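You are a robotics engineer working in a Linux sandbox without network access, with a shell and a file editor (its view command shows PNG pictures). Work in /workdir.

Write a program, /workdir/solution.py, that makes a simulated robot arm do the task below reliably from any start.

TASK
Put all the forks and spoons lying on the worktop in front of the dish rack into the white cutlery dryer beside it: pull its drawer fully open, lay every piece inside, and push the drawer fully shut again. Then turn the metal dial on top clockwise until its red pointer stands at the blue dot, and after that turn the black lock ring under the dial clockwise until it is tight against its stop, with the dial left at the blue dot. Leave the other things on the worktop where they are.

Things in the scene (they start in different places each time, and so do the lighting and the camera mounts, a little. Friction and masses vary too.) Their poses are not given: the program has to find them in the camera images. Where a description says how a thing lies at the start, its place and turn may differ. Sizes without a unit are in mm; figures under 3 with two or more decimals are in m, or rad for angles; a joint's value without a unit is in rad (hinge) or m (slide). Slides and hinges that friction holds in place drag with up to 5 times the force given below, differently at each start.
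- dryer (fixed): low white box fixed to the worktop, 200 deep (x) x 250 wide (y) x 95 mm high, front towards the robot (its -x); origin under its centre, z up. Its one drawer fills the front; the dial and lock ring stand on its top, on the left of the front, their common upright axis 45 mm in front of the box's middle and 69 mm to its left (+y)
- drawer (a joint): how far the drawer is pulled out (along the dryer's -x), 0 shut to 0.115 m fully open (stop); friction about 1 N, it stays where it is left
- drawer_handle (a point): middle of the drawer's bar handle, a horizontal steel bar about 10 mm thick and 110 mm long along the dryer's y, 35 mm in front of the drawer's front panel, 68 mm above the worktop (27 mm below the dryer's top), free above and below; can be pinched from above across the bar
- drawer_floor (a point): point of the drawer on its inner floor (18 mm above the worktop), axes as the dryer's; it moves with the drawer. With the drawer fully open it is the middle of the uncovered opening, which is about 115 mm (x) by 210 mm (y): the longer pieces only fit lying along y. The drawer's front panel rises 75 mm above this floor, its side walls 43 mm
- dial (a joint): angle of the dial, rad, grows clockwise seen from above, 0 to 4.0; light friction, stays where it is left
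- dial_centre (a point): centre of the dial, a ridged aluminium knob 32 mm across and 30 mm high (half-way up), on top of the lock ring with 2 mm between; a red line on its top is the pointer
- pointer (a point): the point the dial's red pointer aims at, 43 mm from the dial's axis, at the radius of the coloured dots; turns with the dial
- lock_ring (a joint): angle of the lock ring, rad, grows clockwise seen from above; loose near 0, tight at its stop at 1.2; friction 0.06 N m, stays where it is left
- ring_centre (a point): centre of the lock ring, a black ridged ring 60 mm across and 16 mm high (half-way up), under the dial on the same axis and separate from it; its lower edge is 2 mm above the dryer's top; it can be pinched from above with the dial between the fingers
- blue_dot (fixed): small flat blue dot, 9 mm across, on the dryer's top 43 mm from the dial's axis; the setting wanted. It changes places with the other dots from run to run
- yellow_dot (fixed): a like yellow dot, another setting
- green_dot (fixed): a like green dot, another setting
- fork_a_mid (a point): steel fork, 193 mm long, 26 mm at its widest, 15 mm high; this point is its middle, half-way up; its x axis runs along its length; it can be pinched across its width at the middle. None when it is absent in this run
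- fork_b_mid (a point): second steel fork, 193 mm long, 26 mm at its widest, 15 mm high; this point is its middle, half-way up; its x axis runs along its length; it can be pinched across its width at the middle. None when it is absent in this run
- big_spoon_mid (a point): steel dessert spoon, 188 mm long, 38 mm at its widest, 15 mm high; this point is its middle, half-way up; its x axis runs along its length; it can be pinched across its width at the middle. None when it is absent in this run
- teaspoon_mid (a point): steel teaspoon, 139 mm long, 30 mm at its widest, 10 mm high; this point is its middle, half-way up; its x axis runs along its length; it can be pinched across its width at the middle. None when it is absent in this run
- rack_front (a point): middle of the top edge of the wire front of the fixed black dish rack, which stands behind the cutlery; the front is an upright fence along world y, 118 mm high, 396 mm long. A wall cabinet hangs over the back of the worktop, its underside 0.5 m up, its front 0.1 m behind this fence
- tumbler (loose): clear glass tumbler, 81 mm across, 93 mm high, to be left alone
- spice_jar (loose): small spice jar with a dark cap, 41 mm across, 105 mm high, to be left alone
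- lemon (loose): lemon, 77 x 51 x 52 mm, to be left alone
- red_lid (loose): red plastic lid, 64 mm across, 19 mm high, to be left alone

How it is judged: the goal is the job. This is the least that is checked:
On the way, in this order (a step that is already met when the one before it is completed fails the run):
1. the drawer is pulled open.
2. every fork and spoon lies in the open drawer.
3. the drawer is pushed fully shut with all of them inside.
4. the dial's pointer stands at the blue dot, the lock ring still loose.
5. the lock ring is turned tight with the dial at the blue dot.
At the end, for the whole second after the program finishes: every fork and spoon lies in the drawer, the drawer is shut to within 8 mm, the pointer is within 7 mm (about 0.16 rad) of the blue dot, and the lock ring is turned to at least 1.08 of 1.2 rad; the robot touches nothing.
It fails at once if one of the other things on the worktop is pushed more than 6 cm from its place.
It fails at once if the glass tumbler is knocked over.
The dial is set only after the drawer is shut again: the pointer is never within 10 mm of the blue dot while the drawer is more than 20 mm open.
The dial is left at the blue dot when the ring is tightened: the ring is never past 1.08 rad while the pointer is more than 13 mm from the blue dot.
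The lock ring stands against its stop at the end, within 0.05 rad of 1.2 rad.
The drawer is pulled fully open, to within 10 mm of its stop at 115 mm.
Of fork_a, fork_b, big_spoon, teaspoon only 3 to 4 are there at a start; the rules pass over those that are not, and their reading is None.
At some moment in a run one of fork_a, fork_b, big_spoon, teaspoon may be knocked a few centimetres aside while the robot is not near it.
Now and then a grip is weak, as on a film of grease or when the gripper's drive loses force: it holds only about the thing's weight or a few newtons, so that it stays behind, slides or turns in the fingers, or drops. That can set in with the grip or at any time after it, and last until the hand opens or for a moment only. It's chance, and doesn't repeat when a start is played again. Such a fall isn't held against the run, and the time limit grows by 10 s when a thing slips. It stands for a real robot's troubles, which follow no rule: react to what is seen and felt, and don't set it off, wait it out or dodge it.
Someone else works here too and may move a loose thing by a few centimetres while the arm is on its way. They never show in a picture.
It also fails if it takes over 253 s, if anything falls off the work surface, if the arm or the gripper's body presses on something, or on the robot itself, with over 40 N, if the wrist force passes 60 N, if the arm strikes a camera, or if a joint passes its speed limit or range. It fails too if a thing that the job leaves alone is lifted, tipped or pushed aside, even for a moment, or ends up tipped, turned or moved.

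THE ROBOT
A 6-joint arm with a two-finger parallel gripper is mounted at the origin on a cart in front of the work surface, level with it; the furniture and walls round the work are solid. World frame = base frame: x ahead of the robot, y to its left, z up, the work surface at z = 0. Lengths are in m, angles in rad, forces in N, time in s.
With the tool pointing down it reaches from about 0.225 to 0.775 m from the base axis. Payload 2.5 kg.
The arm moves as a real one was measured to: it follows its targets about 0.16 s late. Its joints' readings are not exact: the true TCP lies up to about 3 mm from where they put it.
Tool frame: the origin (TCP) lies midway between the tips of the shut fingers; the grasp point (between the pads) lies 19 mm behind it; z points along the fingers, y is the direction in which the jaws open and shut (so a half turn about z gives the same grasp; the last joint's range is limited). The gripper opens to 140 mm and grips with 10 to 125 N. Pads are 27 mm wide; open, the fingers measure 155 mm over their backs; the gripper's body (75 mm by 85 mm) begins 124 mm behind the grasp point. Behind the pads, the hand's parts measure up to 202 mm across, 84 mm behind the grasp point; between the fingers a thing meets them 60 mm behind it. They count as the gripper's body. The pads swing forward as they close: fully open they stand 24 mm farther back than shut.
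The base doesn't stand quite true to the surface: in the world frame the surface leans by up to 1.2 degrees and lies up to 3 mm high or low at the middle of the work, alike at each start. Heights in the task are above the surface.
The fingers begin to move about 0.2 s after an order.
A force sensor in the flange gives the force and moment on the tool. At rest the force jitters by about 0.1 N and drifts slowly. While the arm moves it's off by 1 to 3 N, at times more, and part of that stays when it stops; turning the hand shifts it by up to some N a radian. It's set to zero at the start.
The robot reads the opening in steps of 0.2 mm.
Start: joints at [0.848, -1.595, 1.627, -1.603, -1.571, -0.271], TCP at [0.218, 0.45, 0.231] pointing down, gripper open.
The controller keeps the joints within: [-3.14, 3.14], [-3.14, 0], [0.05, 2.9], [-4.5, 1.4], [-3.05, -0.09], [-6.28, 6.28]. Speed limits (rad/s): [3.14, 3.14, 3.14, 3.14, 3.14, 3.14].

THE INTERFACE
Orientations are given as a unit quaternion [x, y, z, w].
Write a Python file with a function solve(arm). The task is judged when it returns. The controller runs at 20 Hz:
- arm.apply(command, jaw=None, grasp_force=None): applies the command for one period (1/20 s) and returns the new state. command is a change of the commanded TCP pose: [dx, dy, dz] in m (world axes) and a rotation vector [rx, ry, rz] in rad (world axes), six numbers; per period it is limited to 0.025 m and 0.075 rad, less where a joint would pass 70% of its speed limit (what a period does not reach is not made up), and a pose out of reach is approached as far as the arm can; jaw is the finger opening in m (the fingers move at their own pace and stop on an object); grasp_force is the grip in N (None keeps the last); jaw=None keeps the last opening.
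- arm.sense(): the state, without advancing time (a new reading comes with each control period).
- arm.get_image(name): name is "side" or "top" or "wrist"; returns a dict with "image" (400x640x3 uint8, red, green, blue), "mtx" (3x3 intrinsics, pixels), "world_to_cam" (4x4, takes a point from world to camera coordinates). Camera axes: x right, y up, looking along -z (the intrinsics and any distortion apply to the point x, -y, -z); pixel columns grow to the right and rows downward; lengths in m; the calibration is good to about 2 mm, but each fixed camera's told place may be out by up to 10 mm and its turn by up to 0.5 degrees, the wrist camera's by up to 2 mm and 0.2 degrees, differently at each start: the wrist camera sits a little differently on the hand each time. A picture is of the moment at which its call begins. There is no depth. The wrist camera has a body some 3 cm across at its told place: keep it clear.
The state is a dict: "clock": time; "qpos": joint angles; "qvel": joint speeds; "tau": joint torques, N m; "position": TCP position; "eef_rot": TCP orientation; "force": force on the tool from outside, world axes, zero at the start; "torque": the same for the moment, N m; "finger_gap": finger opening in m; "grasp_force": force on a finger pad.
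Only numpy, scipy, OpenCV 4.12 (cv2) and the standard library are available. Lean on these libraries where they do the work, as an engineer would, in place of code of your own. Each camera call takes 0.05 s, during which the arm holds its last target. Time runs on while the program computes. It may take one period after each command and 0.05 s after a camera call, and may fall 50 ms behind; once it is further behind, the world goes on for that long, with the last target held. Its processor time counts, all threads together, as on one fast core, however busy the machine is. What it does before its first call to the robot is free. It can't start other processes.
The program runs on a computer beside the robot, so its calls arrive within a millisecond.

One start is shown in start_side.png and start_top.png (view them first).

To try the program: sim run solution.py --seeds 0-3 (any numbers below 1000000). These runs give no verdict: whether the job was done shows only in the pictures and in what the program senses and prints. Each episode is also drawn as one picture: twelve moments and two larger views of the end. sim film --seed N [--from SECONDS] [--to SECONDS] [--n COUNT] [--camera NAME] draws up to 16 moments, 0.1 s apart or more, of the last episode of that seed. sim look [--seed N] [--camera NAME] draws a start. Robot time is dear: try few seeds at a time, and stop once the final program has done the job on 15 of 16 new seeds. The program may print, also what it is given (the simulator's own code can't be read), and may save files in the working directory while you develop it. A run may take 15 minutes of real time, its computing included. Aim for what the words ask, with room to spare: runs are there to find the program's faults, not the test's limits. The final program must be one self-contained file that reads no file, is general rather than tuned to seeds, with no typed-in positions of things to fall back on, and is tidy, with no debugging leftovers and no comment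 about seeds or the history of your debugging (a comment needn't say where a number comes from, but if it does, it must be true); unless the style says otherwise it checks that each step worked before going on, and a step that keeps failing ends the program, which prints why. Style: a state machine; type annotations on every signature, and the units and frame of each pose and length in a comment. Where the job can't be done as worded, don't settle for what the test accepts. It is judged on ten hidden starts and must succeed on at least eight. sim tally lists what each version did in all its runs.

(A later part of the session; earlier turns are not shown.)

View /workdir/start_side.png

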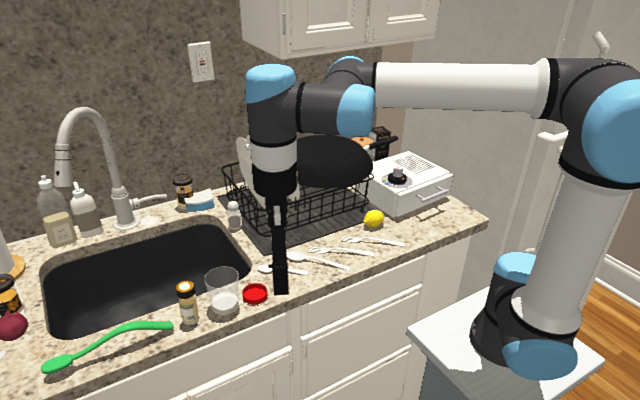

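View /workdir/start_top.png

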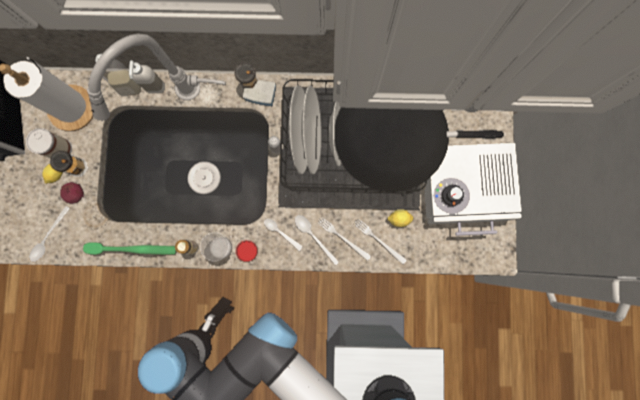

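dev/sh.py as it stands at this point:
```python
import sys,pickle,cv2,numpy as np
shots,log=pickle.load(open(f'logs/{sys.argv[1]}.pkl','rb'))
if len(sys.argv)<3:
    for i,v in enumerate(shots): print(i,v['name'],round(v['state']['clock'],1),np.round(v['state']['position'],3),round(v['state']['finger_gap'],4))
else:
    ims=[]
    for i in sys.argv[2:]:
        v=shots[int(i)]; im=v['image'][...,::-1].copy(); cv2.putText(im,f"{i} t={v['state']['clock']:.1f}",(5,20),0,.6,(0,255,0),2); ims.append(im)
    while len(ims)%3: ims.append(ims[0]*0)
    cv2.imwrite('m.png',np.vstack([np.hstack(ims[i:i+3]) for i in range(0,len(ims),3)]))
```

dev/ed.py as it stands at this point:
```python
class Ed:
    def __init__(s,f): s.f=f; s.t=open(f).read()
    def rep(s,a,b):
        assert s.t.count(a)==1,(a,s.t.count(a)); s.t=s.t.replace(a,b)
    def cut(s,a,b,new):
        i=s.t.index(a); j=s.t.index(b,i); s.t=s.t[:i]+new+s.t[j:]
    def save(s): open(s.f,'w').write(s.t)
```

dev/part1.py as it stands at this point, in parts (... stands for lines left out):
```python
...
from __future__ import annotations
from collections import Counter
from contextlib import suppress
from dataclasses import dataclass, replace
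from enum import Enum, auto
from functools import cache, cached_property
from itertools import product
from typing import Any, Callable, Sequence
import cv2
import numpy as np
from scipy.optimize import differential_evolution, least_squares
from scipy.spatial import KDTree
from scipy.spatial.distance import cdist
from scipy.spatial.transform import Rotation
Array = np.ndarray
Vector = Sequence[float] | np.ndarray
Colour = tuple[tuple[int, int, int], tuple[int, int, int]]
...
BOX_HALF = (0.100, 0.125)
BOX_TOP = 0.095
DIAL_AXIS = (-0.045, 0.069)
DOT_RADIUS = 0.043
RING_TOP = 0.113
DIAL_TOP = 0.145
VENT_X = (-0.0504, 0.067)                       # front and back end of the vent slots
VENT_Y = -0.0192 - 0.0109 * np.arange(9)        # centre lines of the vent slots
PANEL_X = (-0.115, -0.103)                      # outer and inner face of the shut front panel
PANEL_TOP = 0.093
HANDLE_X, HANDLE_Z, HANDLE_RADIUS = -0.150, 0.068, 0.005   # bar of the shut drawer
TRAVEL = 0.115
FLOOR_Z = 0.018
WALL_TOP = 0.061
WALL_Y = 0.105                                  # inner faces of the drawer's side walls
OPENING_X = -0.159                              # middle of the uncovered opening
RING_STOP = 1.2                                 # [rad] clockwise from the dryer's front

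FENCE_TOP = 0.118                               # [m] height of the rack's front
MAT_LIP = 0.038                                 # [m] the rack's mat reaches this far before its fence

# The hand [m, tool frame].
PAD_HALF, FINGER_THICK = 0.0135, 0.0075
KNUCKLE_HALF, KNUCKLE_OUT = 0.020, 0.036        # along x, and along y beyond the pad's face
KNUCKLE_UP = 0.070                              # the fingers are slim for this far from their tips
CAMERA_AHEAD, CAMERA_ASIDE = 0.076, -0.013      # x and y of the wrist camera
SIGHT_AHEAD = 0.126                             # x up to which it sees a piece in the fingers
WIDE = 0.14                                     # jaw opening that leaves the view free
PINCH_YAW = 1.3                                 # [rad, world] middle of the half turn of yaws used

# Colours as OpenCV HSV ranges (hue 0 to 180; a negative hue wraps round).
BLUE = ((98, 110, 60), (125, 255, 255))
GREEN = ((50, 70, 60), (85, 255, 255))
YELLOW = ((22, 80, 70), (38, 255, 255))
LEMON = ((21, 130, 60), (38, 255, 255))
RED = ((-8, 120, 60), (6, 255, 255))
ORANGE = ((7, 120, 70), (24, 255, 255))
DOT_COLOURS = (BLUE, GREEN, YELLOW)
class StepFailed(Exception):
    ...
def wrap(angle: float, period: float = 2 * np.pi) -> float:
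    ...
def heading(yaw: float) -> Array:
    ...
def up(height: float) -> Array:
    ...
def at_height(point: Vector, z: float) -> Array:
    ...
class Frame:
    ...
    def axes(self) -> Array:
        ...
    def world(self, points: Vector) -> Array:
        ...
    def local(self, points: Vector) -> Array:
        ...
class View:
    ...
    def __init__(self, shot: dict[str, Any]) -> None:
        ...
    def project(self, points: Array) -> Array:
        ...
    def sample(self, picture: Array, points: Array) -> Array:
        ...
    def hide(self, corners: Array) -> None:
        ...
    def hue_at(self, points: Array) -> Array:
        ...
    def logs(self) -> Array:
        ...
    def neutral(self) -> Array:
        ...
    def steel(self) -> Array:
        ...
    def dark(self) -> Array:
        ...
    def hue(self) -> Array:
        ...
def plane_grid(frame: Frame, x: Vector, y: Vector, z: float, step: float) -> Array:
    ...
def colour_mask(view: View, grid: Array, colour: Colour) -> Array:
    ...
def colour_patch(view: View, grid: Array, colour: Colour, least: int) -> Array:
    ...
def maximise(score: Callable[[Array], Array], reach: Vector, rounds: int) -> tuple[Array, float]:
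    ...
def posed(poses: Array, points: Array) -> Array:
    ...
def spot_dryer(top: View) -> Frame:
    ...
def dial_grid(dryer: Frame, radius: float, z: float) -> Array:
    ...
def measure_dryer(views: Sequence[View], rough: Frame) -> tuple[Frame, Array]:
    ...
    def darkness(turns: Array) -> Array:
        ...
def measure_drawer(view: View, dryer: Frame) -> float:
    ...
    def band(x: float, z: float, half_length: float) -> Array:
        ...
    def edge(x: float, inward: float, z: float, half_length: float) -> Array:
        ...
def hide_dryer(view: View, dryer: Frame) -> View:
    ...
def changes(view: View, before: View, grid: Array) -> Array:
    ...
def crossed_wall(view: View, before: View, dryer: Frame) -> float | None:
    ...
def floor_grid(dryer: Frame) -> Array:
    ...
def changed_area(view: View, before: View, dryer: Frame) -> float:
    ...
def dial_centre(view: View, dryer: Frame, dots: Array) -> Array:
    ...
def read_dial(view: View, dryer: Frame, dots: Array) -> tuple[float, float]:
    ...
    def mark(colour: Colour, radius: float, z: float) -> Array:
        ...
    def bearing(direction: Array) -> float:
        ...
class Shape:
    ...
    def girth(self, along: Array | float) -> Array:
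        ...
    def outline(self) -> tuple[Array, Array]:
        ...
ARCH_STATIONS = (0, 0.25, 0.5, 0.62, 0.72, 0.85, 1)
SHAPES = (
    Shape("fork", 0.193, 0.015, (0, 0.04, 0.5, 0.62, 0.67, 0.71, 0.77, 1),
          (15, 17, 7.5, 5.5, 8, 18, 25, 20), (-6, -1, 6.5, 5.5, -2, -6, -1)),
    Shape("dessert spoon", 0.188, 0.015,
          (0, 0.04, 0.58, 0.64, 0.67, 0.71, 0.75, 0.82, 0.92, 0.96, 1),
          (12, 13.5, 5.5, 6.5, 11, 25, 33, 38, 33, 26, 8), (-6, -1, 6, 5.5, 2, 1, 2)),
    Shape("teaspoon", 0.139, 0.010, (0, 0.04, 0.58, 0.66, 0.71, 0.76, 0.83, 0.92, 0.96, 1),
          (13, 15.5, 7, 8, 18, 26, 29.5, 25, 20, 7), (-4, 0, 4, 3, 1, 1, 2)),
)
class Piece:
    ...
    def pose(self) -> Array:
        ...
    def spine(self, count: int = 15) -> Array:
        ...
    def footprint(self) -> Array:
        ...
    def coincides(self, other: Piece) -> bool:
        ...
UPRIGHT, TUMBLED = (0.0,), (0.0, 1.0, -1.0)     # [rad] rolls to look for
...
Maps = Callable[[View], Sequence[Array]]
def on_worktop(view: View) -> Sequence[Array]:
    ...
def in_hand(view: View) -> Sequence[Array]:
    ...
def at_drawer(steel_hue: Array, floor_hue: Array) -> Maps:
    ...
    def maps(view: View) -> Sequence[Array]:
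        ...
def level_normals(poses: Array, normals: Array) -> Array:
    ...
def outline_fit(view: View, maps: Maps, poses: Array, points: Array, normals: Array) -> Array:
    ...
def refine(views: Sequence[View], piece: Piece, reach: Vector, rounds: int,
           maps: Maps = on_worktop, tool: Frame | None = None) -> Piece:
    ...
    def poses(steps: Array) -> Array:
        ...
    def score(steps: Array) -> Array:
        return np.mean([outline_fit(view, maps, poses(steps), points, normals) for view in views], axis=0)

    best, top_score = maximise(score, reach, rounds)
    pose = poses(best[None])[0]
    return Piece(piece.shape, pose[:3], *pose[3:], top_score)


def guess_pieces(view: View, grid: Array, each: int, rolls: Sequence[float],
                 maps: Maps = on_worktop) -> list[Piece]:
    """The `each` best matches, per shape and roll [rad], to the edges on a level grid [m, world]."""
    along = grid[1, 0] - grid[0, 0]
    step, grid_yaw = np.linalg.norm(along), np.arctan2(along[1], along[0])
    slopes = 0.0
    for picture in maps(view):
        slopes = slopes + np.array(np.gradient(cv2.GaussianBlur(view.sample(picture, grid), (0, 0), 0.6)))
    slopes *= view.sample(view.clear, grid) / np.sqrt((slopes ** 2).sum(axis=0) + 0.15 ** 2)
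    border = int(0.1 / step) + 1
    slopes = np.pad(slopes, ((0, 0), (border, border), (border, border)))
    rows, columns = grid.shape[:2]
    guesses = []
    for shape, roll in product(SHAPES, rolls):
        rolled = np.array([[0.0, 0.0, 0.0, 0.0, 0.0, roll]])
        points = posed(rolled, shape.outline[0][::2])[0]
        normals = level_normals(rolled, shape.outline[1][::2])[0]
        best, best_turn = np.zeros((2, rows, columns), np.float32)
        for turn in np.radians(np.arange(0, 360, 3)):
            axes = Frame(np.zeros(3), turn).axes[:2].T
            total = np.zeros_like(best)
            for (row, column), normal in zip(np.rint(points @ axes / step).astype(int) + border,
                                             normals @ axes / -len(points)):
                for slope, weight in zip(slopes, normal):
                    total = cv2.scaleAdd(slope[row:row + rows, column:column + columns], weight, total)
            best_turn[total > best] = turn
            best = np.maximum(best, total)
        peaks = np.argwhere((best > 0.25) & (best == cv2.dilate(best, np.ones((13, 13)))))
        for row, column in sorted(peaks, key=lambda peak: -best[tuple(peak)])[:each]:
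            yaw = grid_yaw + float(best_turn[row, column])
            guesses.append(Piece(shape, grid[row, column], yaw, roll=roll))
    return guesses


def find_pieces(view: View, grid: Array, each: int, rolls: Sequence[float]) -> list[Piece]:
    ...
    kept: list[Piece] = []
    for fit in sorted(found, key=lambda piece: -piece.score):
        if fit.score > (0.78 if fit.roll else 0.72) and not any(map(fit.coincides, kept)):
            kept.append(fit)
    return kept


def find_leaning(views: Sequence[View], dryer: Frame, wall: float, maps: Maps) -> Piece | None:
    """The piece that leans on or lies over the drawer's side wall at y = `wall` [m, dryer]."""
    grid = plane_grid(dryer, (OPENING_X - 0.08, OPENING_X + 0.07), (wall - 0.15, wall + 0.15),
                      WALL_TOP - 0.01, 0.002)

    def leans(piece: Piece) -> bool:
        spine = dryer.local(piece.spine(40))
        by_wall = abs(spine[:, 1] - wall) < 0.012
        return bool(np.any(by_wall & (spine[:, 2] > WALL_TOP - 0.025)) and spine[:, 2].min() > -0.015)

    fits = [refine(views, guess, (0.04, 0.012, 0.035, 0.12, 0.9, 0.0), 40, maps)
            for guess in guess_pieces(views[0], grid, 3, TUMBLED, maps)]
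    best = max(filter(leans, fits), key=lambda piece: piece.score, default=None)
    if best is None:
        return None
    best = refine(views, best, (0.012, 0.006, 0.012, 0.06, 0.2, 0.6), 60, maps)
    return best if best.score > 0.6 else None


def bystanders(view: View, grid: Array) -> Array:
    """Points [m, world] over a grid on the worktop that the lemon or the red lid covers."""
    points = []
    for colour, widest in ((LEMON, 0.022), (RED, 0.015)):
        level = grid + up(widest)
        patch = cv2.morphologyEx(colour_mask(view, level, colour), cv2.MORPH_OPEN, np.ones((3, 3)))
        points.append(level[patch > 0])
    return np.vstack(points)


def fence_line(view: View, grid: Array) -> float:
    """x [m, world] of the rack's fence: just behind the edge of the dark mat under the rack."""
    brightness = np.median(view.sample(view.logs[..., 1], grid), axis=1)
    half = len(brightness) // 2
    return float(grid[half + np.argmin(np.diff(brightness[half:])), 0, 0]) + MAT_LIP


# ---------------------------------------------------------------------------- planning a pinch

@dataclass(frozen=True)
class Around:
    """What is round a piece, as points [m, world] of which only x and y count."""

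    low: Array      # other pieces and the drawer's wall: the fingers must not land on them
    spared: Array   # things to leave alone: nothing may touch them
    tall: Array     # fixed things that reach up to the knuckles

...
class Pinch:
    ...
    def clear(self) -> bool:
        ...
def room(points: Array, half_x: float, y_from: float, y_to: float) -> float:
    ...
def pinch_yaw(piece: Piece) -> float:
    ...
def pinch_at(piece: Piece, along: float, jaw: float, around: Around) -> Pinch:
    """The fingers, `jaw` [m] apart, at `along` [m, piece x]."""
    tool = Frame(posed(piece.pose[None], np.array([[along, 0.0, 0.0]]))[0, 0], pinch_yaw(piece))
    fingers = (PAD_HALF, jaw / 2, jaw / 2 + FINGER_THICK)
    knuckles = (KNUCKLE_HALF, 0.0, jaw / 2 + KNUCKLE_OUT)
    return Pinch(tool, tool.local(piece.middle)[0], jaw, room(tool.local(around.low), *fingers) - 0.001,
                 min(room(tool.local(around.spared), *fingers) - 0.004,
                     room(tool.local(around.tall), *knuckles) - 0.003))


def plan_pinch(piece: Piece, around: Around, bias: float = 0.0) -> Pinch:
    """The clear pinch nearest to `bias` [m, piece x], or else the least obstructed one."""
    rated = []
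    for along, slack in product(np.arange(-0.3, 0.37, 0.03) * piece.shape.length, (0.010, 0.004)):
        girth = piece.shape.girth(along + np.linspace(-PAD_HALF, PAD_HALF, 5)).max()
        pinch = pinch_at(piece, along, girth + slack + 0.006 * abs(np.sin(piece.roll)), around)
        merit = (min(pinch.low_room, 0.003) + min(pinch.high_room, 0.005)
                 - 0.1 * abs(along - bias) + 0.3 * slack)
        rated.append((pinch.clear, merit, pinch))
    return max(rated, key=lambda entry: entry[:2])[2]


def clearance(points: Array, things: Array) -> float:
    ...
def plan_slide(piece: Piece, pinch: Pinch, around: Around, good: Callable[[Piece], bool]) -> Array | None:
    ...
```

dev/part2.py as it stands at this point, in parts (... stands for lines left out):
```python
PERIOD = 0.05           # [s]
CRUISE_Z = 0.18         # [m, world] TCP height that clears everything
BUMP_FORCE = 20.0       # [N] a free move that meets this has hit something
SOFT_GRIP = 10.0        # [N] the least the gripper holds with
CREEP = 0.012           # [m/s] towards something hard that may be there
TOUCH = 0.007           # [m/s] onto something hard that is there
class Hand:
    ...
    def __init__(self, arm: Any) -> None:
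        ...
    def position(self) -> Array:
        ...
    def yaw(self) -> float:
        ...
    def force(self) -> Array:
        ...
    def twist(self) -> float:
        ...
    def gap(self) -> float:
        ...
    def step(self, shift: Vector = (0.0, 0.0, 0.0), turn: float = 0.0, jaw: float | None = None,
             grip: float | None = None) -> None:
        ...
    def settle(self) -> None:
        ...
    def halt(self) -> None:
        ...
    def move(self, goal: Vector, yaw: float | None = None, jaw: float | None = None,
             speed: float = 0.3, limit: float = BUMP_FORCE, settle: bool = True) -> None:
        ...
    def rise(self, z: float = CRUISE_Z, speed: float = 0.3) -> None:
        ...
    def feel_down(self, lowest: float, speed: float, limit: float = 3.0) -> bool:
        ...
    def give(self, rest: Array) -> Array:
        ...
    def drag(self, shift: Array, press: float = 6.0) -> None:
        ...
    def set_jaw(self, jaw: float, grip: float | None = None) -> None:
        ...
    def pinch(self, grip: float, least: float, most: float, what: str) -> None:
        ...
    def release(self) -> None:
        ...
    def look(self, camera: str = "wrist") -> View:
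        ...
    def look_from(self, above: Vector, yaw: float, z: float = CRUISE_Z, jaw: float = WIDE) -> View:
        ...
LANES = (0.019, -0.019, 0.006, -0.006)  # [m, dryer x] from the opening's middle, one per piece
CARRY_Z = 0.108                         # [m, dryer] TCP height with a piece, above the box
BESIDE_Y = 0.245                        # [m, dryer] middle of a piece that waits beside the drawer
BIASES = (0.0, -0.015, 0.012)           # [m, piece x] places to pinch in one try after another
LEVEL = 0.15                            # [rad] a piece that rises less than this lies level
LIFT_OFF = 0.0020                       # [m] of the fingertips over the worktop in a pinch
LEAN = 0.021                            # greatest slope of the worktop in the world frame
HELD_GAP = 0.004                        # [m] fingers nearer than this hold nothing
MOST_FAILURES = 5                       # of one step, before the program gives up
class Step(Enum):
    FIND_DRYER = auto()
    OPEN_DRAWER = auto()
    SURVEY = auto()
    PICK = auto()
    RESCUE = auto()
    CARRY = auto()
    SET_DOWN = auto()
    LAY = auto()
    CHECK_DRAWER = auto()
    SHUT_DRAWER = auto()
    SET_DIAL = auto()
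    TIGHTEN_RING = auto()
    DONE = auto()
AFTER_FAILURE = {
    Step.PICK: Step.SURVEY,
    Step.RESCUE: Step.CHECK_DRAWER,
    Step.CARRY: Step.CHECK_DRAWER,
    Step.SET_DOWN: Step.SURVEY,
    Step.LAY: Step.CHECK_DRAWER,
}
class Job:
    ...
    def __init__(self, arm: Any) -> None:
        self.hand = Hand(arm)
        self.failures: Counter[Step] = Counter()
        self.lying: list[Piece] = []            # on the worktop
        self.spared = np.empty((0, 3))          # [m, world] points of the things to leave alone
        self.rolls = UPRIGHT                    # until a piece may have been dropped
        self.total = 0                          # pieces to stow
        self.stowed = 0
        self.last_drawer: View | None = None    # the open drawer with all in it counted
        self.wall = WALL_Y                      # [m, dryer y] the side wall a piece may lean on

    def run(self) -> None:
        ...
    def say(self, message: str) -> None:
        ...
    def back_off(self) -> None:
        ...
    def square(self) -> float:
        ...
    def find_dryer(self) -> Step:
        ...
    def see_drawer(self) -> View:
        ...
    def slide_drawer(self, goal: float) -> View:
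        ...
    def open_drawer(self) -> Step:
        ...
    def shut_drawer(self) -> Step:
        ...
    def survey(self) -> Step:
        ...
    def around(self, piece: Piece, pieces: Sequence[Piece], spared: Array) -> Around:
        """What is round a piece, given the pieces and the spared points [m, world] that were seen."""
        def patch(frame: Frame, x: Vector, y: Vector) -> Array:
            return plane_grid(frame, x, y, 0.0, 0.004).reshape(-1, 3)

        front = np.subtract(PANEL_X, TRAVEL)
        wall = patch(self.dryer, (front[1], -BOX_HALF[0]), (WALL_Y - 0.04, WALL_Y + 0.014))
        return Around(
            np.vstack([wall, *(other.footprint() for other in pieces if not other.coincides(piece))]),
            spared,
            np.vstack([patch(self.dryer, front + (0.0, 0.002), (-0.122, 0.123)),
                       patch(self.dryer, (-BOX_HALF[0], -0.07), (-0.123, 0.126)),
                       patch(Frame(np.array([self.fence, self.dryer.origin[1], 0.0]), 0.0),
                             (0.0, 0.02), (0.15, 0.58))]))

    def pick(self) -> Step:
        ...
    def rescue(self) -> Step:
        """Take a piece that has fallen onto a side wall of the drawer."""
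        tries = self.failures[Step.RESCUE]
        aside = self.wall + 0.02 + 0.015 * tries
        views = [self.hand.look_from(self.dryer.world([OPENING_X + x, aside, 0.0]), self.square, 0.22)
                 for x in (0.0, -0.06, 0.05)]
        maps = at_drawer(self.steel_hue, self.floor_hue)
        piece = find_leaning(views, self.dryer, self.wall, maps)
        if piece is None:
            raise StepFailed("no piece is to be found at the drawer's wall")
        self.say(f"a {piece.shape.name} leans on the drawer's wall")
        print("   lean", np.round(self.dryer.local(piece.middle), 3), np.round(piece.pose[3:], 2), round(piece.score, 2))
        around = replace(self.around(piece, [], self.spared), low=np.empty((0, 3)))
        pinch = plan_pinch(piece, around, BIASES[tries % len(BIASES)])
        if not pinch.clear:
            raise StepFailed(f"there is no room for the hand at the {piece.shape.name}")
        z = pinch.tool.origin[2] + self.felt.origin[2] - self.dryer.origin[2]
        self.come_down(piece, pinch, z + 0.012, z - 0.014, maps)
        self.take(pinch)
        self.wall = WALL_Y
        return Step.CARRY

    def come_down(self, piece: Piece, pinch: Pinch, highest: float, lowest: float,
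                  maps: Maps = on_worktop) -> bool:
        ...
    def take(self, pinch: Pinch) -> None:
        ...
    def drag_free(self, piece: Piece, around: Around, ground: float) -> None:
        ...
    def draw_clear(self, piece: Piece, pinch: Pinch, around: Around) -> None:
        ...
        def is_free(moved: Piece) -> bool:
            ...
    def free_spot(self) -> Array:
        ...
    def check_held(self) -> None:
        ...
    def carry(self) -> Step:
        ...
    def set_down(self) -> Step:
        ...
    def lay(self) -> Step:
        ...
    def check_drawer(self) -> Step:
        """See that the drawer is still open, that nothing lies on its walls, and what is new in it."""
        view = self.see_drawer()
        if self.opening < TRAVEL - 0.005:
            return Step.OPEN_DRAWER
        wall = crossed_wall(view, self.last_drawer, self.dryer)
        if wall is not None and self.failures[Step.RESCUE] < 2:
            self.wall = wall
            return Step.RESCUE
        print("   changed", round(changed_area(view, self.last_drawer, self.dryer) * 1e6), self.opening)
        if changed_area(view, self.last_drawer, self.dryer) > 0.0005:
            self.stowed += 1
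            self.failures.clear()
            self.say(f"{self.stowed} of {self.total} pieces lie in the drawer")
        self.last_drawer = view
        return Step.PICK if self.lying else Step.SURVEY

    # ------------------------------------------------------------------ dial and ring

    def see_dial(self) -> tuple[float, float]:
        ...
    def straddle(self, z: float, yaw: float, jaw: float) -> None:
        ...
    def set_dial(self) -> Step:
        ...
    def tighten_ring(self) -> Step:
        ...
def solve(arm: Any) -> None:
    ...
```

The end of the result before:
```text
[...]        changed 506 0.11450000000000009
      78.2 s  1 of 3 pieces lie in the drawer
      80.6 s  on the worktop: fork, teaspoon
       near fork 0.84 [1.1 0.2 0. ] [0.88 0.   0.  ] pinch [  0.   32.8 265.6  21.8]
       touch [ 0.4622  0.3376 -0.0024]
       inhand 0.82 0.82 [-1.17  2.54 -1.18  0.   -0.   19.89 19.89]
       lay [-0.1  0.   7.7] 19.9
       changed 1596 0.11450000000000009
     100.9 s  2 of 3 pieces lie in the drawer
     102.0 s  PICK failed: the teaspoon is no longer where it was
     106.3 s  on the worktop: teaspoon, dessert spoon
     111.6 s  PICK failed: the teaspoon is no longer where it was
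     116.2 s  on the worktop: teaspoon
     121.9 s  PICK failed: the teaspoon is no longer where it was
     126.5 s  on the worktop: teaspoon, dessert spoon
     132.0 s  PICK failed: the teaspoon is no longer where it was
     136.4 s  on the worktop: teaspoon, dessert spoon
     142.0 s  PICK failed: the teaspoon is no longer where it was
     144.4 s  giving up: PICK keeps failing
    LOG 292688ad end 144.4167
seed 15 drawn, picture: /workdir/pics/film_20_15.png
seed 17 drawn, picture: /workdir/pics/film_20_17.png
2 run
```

```bash
cd /workdir/dev; python3 sh.py 292688ad | tr -s ' ' | paste - - ; python3 sh.py 292688ad 3 8 9 10 13 17 18 19 20 22 27 29
```

View /workdir/dev/m.png

```text
0 top 0.1 [0.218 0.45 0.231] 0.1399	1 wrist 4.2 [ 0.514 -0.227 0.19 ] 0.1399
2 wrist 5.2 [ 0.603 -0.237 0.19 ] 0.1399	3 wrist 18.4 [ 0.51 -0.265 0.18 ] 0.1399
4 wrist 20.8 [0.426 0.119 0.25 ] 0.1399	5 wrist 24.4 [ 0.455 -0.059 0.19 ] 0.1399
6 wrist 26.4 [ 0.434 -0.013 0.063] 0.0355	7 wrist 33.5 [0.538 0.125 0.101] 0.0221
8 wrist 39.1 [ 0.511 -0.265 0.18 ] 0.1399	9 wrist 40.1 [ 0.52 -0.171 0.22 ] 0.1399
10 wrist 41.0 [ 0.461 -0.165 0.22 ] 0.1399	11 wrist 42.1 [ 0.57 -0.176 0.22 ] 0.1399
12 wrist 48.7 [ 0.511 -0.265 0.18 ] 0.1399	13 wrist 51.1 [0.426 0.119 0.25 ] 0.1399
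14 wrist 54.3 [0.441 0.139 0.19 ] 0.1399	15 wrist 56.3 [0.46 0.185 0.064] 0.0402
16 wrist 62.8 [0.51 0.148 0.101] 0.0264	17 wrist 68.6 [ 0.511 -0.265 0.18 ] 0.1399
18 wrist 69.7 [ 0.522 -0.156 0.22 ] 0.1399	19 wrist 70.6 [ 0.462 -0.15 0.22 ] 0.1399
20 wrist 71.7 [ 0.571 -0.161 0.22 ] 0.1399	21 wrist 78.3 [ 0.511 -0.265 0.18 ] 0.1399
22 wrist 80.6 [0.426 0.119 0.25 ] 0.1399	23 wrist 84.3 [0.444 0.292 0.19 ] 0.1399
24 wrist 86.3 [0.462 0.337 0.064] 0.0328	25 wrist 92.9 [0.51 0.148 0.101] 0.0199
26 wrist 100.9 [ 0.51 -0.265 0.18 ] 0.1399	27 wrist 102.1 [ 0.547 -0.137 0.19 ] 0.1399
28 wrist 106.4 [0.426 0.149 0.25 ] 0.1399	29 wrist 111.7 [ 0.547 -0.139 0.19 ] 0.1399
30 wrist 116.2 [0.426 0.179 0.25 ] 0.1399	31 wrist 121.9 [ 0.548 -0.138 0.19 ] 0.1399
32 wrist 126.5 [0.426 0.119 0.25 ] 0.1399	33 wrist 132.0 [ 0.547 -0.138 0.19 ] 0.1399
34 wrist 136.5 [0.426 0.149 0.25 ] 0.1399	35 wrist 142.1 [ 0.547 -0.14 0.19 ] 0.1399
```

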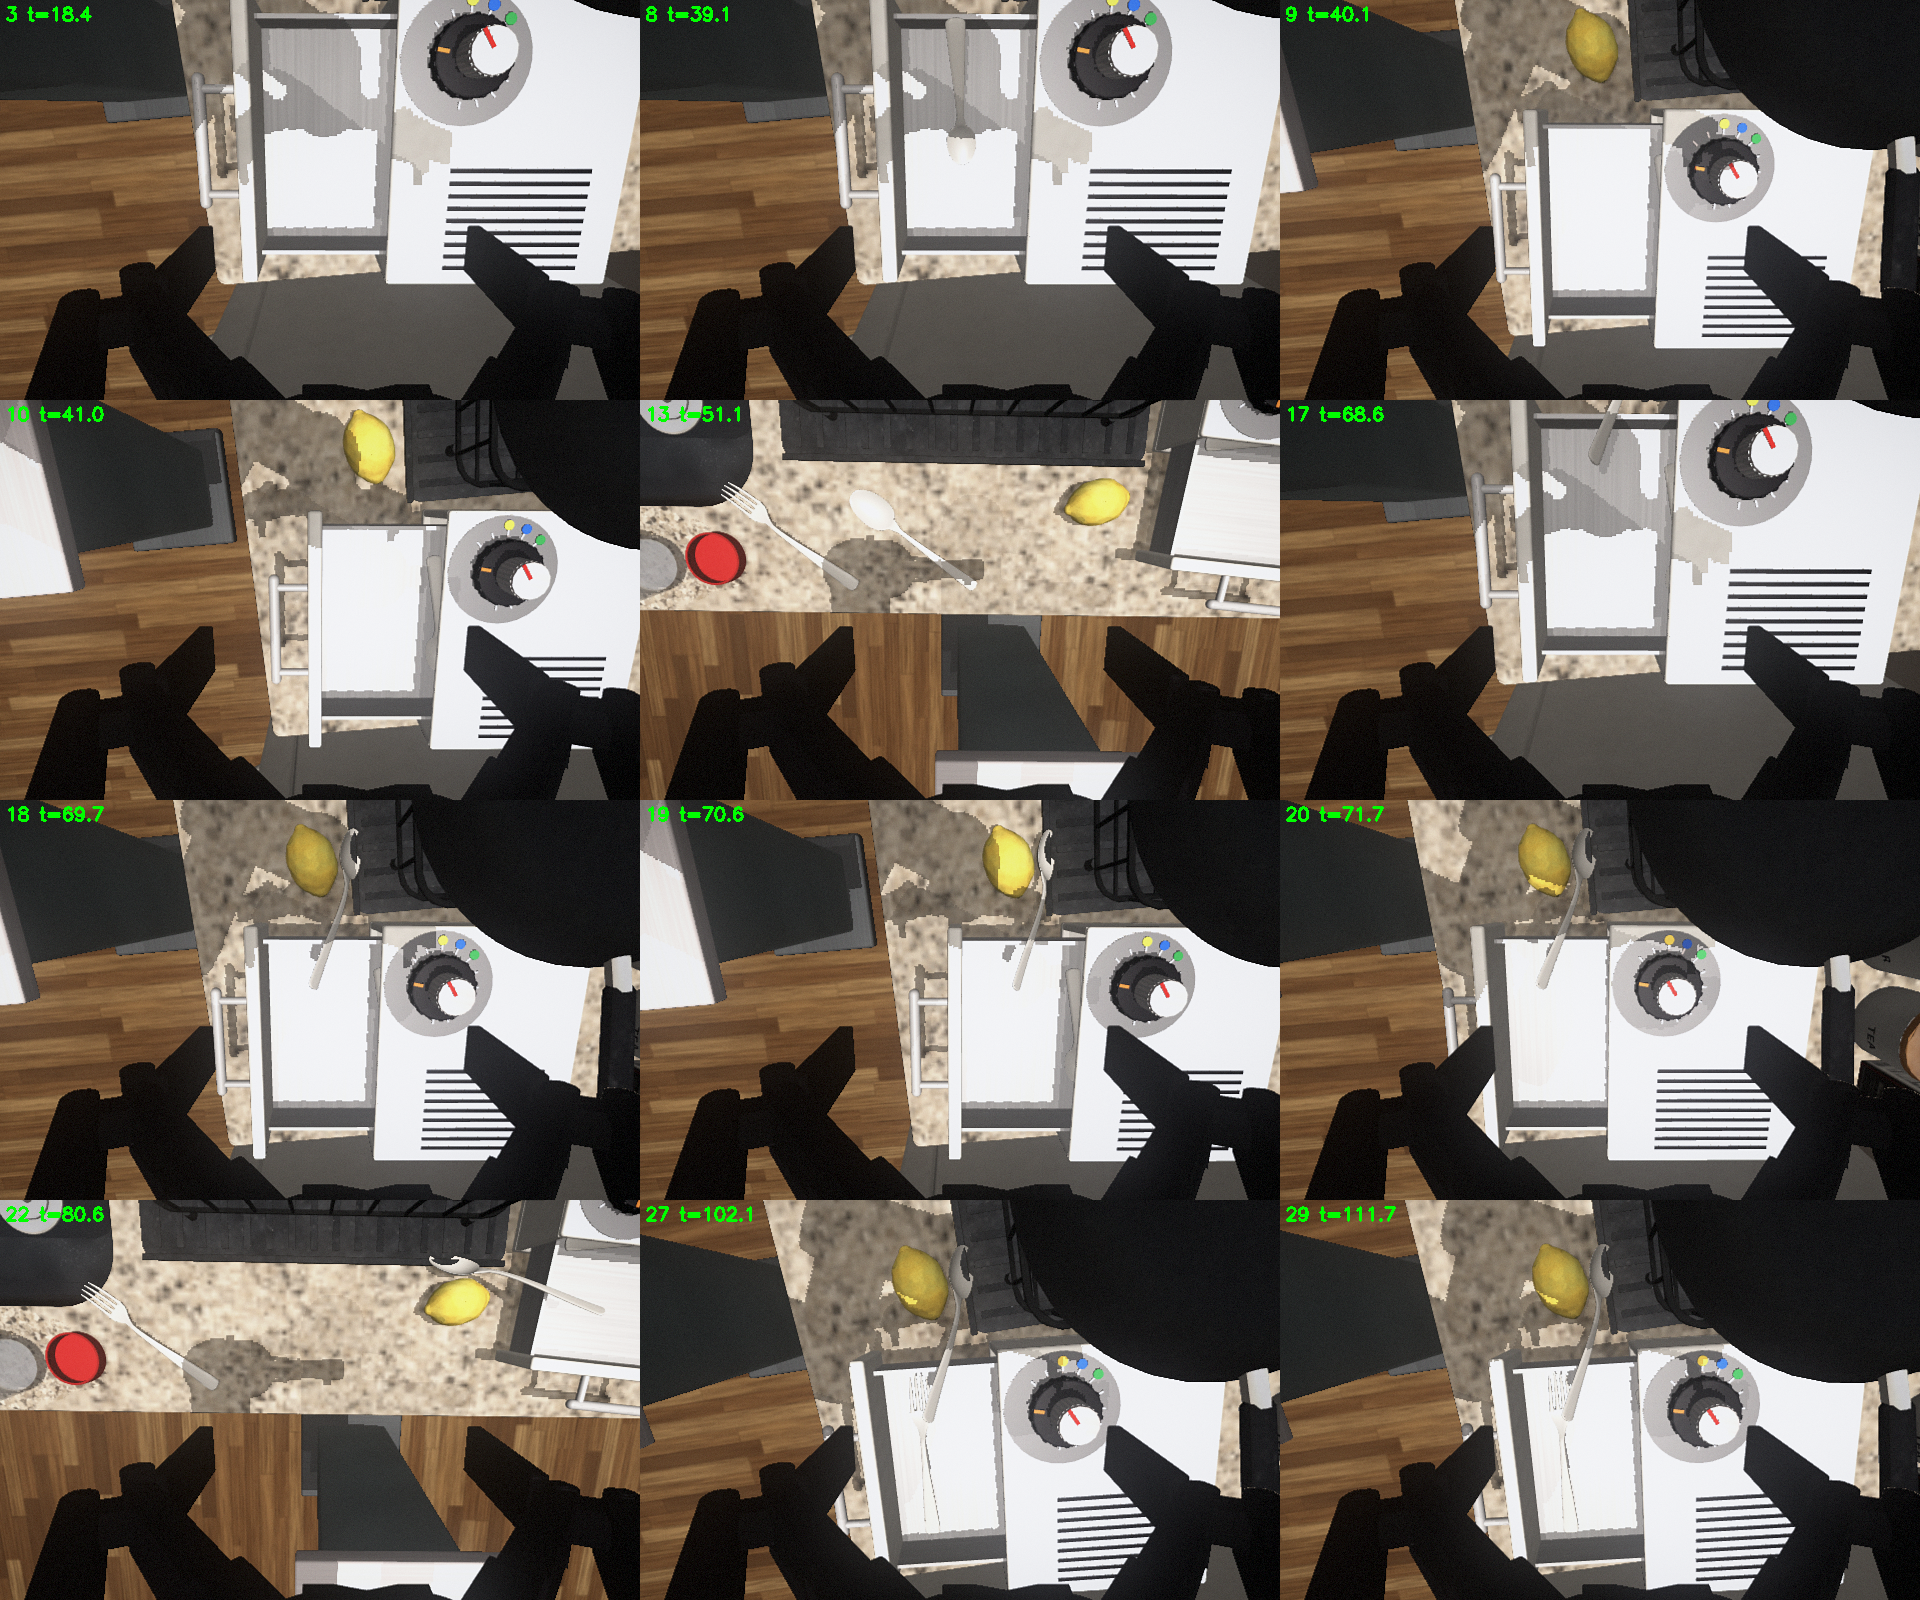

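```bash
cd /workdir/dev; python3 - <<'E'
from ed import Ed
e=Ed('part1.py')
e.rep('''each: int, rolls: Sequence[float],
                 maps: Maps = on_worktop)''','''each: int, rolls: Sequence[float],
                 shapes: Sequence[Shape] = SHAPES, maps: Maps = on_worktop)''')
e.rep("product(SHAPES, rolls)","product(shapes, rolls)")
e.cut("def find_leaning","def bystanders",'''def find_leaning(views: Sequence[View], dryer: Frame, wall: float, shapes: Sequence[Shape],
                 maps: Maps) -> Piece | None:
    """The piece that lies over, or leans outside on, the side wall at y = `wall` [m, dryer]."""
    grid = plane_grid(dryer, (OPENING_X - 0.06, OPENING_X + 0.08), (wall - 0.15, wall + 0.15),
                      WALL_TOP - 0.01, 0.002)

    def leans(piece: Piece) -> bool:
        x, y, z = dryer.local(piece.spine(40)).T
        at_wall = (abs(y - wall) < 0.015) & (abs(x - OPENING_X) < 0.055)
        high = z > np.where(abs(y) > WALL_Y + 0.004, 0.03, WALL_TOP - 0.006)
        return bool(np.any(at_wall & high) and z.min() > -0.015)

    fits = [refine(views, guess, (0.05, 0.012, 0.035, 0.15, 0.9, 0.4), 50, maps)
            for guess in guess_pieces(views[0], grid, 4 // len(shapes) + 1, TUMBLED, shapes, maps)]
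    best = max(filter(leans, fits), key=lambda piece: piece.score, default=None)
    if best is None:
        return None
    best = refine(views, best, (0.02, 0.006, 0.015, 0.06, 0.2, 0.6), 60, maps)
    return best if best.score > 0.6 and leans(best) else None


''')
e.rep('''    """Points [m, world] over a grid on the worktop that the lemon or the red lid covers."""''','''    """Where on a grid [m, world] the lemon and the red lid are, as points at their tops' height."""''')
e.rep("for colour, widest in ((LEMON, 0.022), (RED, 0.015)):","for colour, widest, top in ((LEMON, 0.022, 0.052), (RED, 0.015, 0.019)):")
e.rep("points.append(level[patch > 0])","points.append(grid[patch > 0] + up(top))")
e.rep("as points [m, world] of which only x and y count.","as points [m, world] on the tops of things.")
e.cut("    return Pinch(tool, tool.local","def plan_pinch",'''    low, spared, tall = (tool.local(points) for points in (around.low, around.spared, around.tall))
    tips = -0.014   # [m] lowest that the fingertips go below the piece's axis
    return Pinch(tool, tool.local(piece.middle)[0], jaw, room(low, *fingers) - 0.001,
                 min(room(spared[spared[:, 2] > tips], *fingers) - 0.004,
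                     room(tall, *fingers) - 0.006,
                     room(tall[tall[:, 2] > tips + KNUCKLE_UP], *knuckles) - 0.003))


''')
e.rep("KNUCKLE_UP = 0.070","KNUCKLE_UP = 0.060")
e.save()
e=Ed('part2.py')
e.rep('''y: Vector) -> Array:
            return plane_grid(frame, x, y, 0.0, 0.004)''','''y: Vector, top: float) -> Array:
            return plane_grid(frame, x, y, top, 0.004)''')
e.rep("WALL_Y + 0.014))","WALL_Y + 0.014), WALL_TOP)"); e.rep("(-0.122, 0.123))","(-0.122, 0.123), PANEL_TOP)"); e.rep("(-0.123, 0.126))","(-0.123, 0.126), BOX_TOP)"); e.rep("(0.15, 0.58))","(0.15, 0.58), FENCE_TOP)")
e.cut("        tries = self.failures[Step.RESCUE]","        self.say(f\"a {piece",'''        tries = self.failures[Step.RESCUE]
        wall, shapes = (WALL_Y, SHAPES) if self.wall is None else (self.wall, [self.piece.shape])
        views = [self.hand.look_from(self.dryer.world([OPENING_X + x, wall + 0.03 + 0.01 * tries, 0.0]),
                                     self.square, 0.22) for x in (0.0, -0.06, 0.05)]
        maps = at_drawer(self.steel_hue, self.floor_hue)
        piece = find_leaning(views, self.dryer, wall, shapes, maps)
        if piece is None:
            self.false_alarms += 1
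            raise StepFailed("a piece is missing, and none is to be found on the drawer's wall")
''')
e.rep("        self.wall = WALL_Y\n        return","        self.arrived = False\n        return")
e.rep("        self.wall = WALL_Y                      # [m, dryer y] the side wall a piece may lean on\n",
"""        self.arrived = False                    # an uncounted piece was seen in the drawer
        self.wall: float | None = None          # [m, dryer y] a side wall that looks crossed
        self.false_alarms = 0                   # searches of that wall which found nothing
""")
e.cut("        wall = crossed_wall(","        self.last_drawer = view\n        return Step.PICK",'''        print("   changed", round(changed_area(view, self.last_drawer, self.dryer) * 1e6), self.opening)
        self.arrived |= changed_area(view, self.last_drawer, self.dryer) > 0.0005
        self.wall = crossed_wall(view, self.last_drawer, self.dryer) if self.false_alarms < 2 else None
        if self.wall is not None:
            return Step.RESCUE
        if self.arrived:
            self.stowed += 1
            self.failures.clear()
            self.say(f"{self.stowed} of {self.total} pieces lie in the drawer")
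        self.arrived, self.false_alarms = False, 0
''')
e.save()
E
cat > t8.py <<'E'
exec(open('part1.py').read()+open('part2.py').read())
import pickle,time
np.set_printoptions(precision=3,suppress=True,linewidth=160)
shots,log=pickle.load(open(f'logs/292688ad.pkl','rb')); V=[View(s) for s in shots]
d,dots=measure_dryer(V[1:3],spot_dryer(V[0]))
g=plane_grid(Frame(d.world([OPENING_X,0,0])+[0,.35,0],0), (-0.15, 0.13), (-0.32, 0.38), 0.008, 0.002)
P=find_pieces(hide_dryer(V[4],d),g,7,UPRIGHT); maps=at_drawer(V[4].hue_at(P[0].spine()[None]),V[3].hue_at(floor_grid(d)))
j=Job.__new__(Job); j.dryer=d; j.fence=fence_line(V[4],g[:,100:250])
for ix,sh in (((9,10,11),SHAPES[2:]),((18,19,20),SHAPES[1:2]),((18,19,20),SHAPES)):
    t=time.time(); p=find_leaning([V[i] for i in ix],d,WALL_Y,sh,maps); print(time.time()-t)
    if p:
        print(p.shape.name,d.local(p.middle),p.pose[3:],p.score); t=time.time(); print(plan_pinch(p,replace(j.around(p,[],bystanders(V[4],g)),low=np.empty((0,3)))),time.time()-t)
        out=[]
        for i in ix:
            im=V[i].image[...,::-1].copy()
            for q in V[i].project(posed(p.pose[None],p.shape.outline[0])[0]): im[int(q[1]),int(q[0])]=(0,0,255)
            out.append(cv2.resize(im[:220,240:440],None,fx=3,fy=3))
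        if len(sh)==1: cv2.imwrite('m.png',np.hstack(out))
E
python3 t8.py
```

View /workdir/dev/m.png

```text
3.259511709213257
3.6346518993377686
dessert spoon [-0.134  0.146  0.049] [ 1.201 -0.619 -0.583] 0.6233386993408203
Pinch(tool=Frame(origin=array([ 0.534, -0.097,  0.063]), yaw=np.float64(1.200854248235237)), ahead=np.float64(0.022966974148322186), jaw=np.float64(0.0387941683124836), low_room=0.999, high_room=0.005777543623360691) 0.011286020278930664
4.3080127239227295
teaspoon [-0.133  0.153  0.046] [ 1.13  -0.796 -0.996] 0.6621434688568115
Pinch(tool=Frame(origin=array([ 0.531, -0.095,  0.073]), yaw=np.float64(1.1296365810485134)), ahead=np.float64(0.029174037027597157), jaw=np.float64(0.035093662818436164), low_room=0.999, high_room=0.009581114786031427) 0.010300159454345703
```

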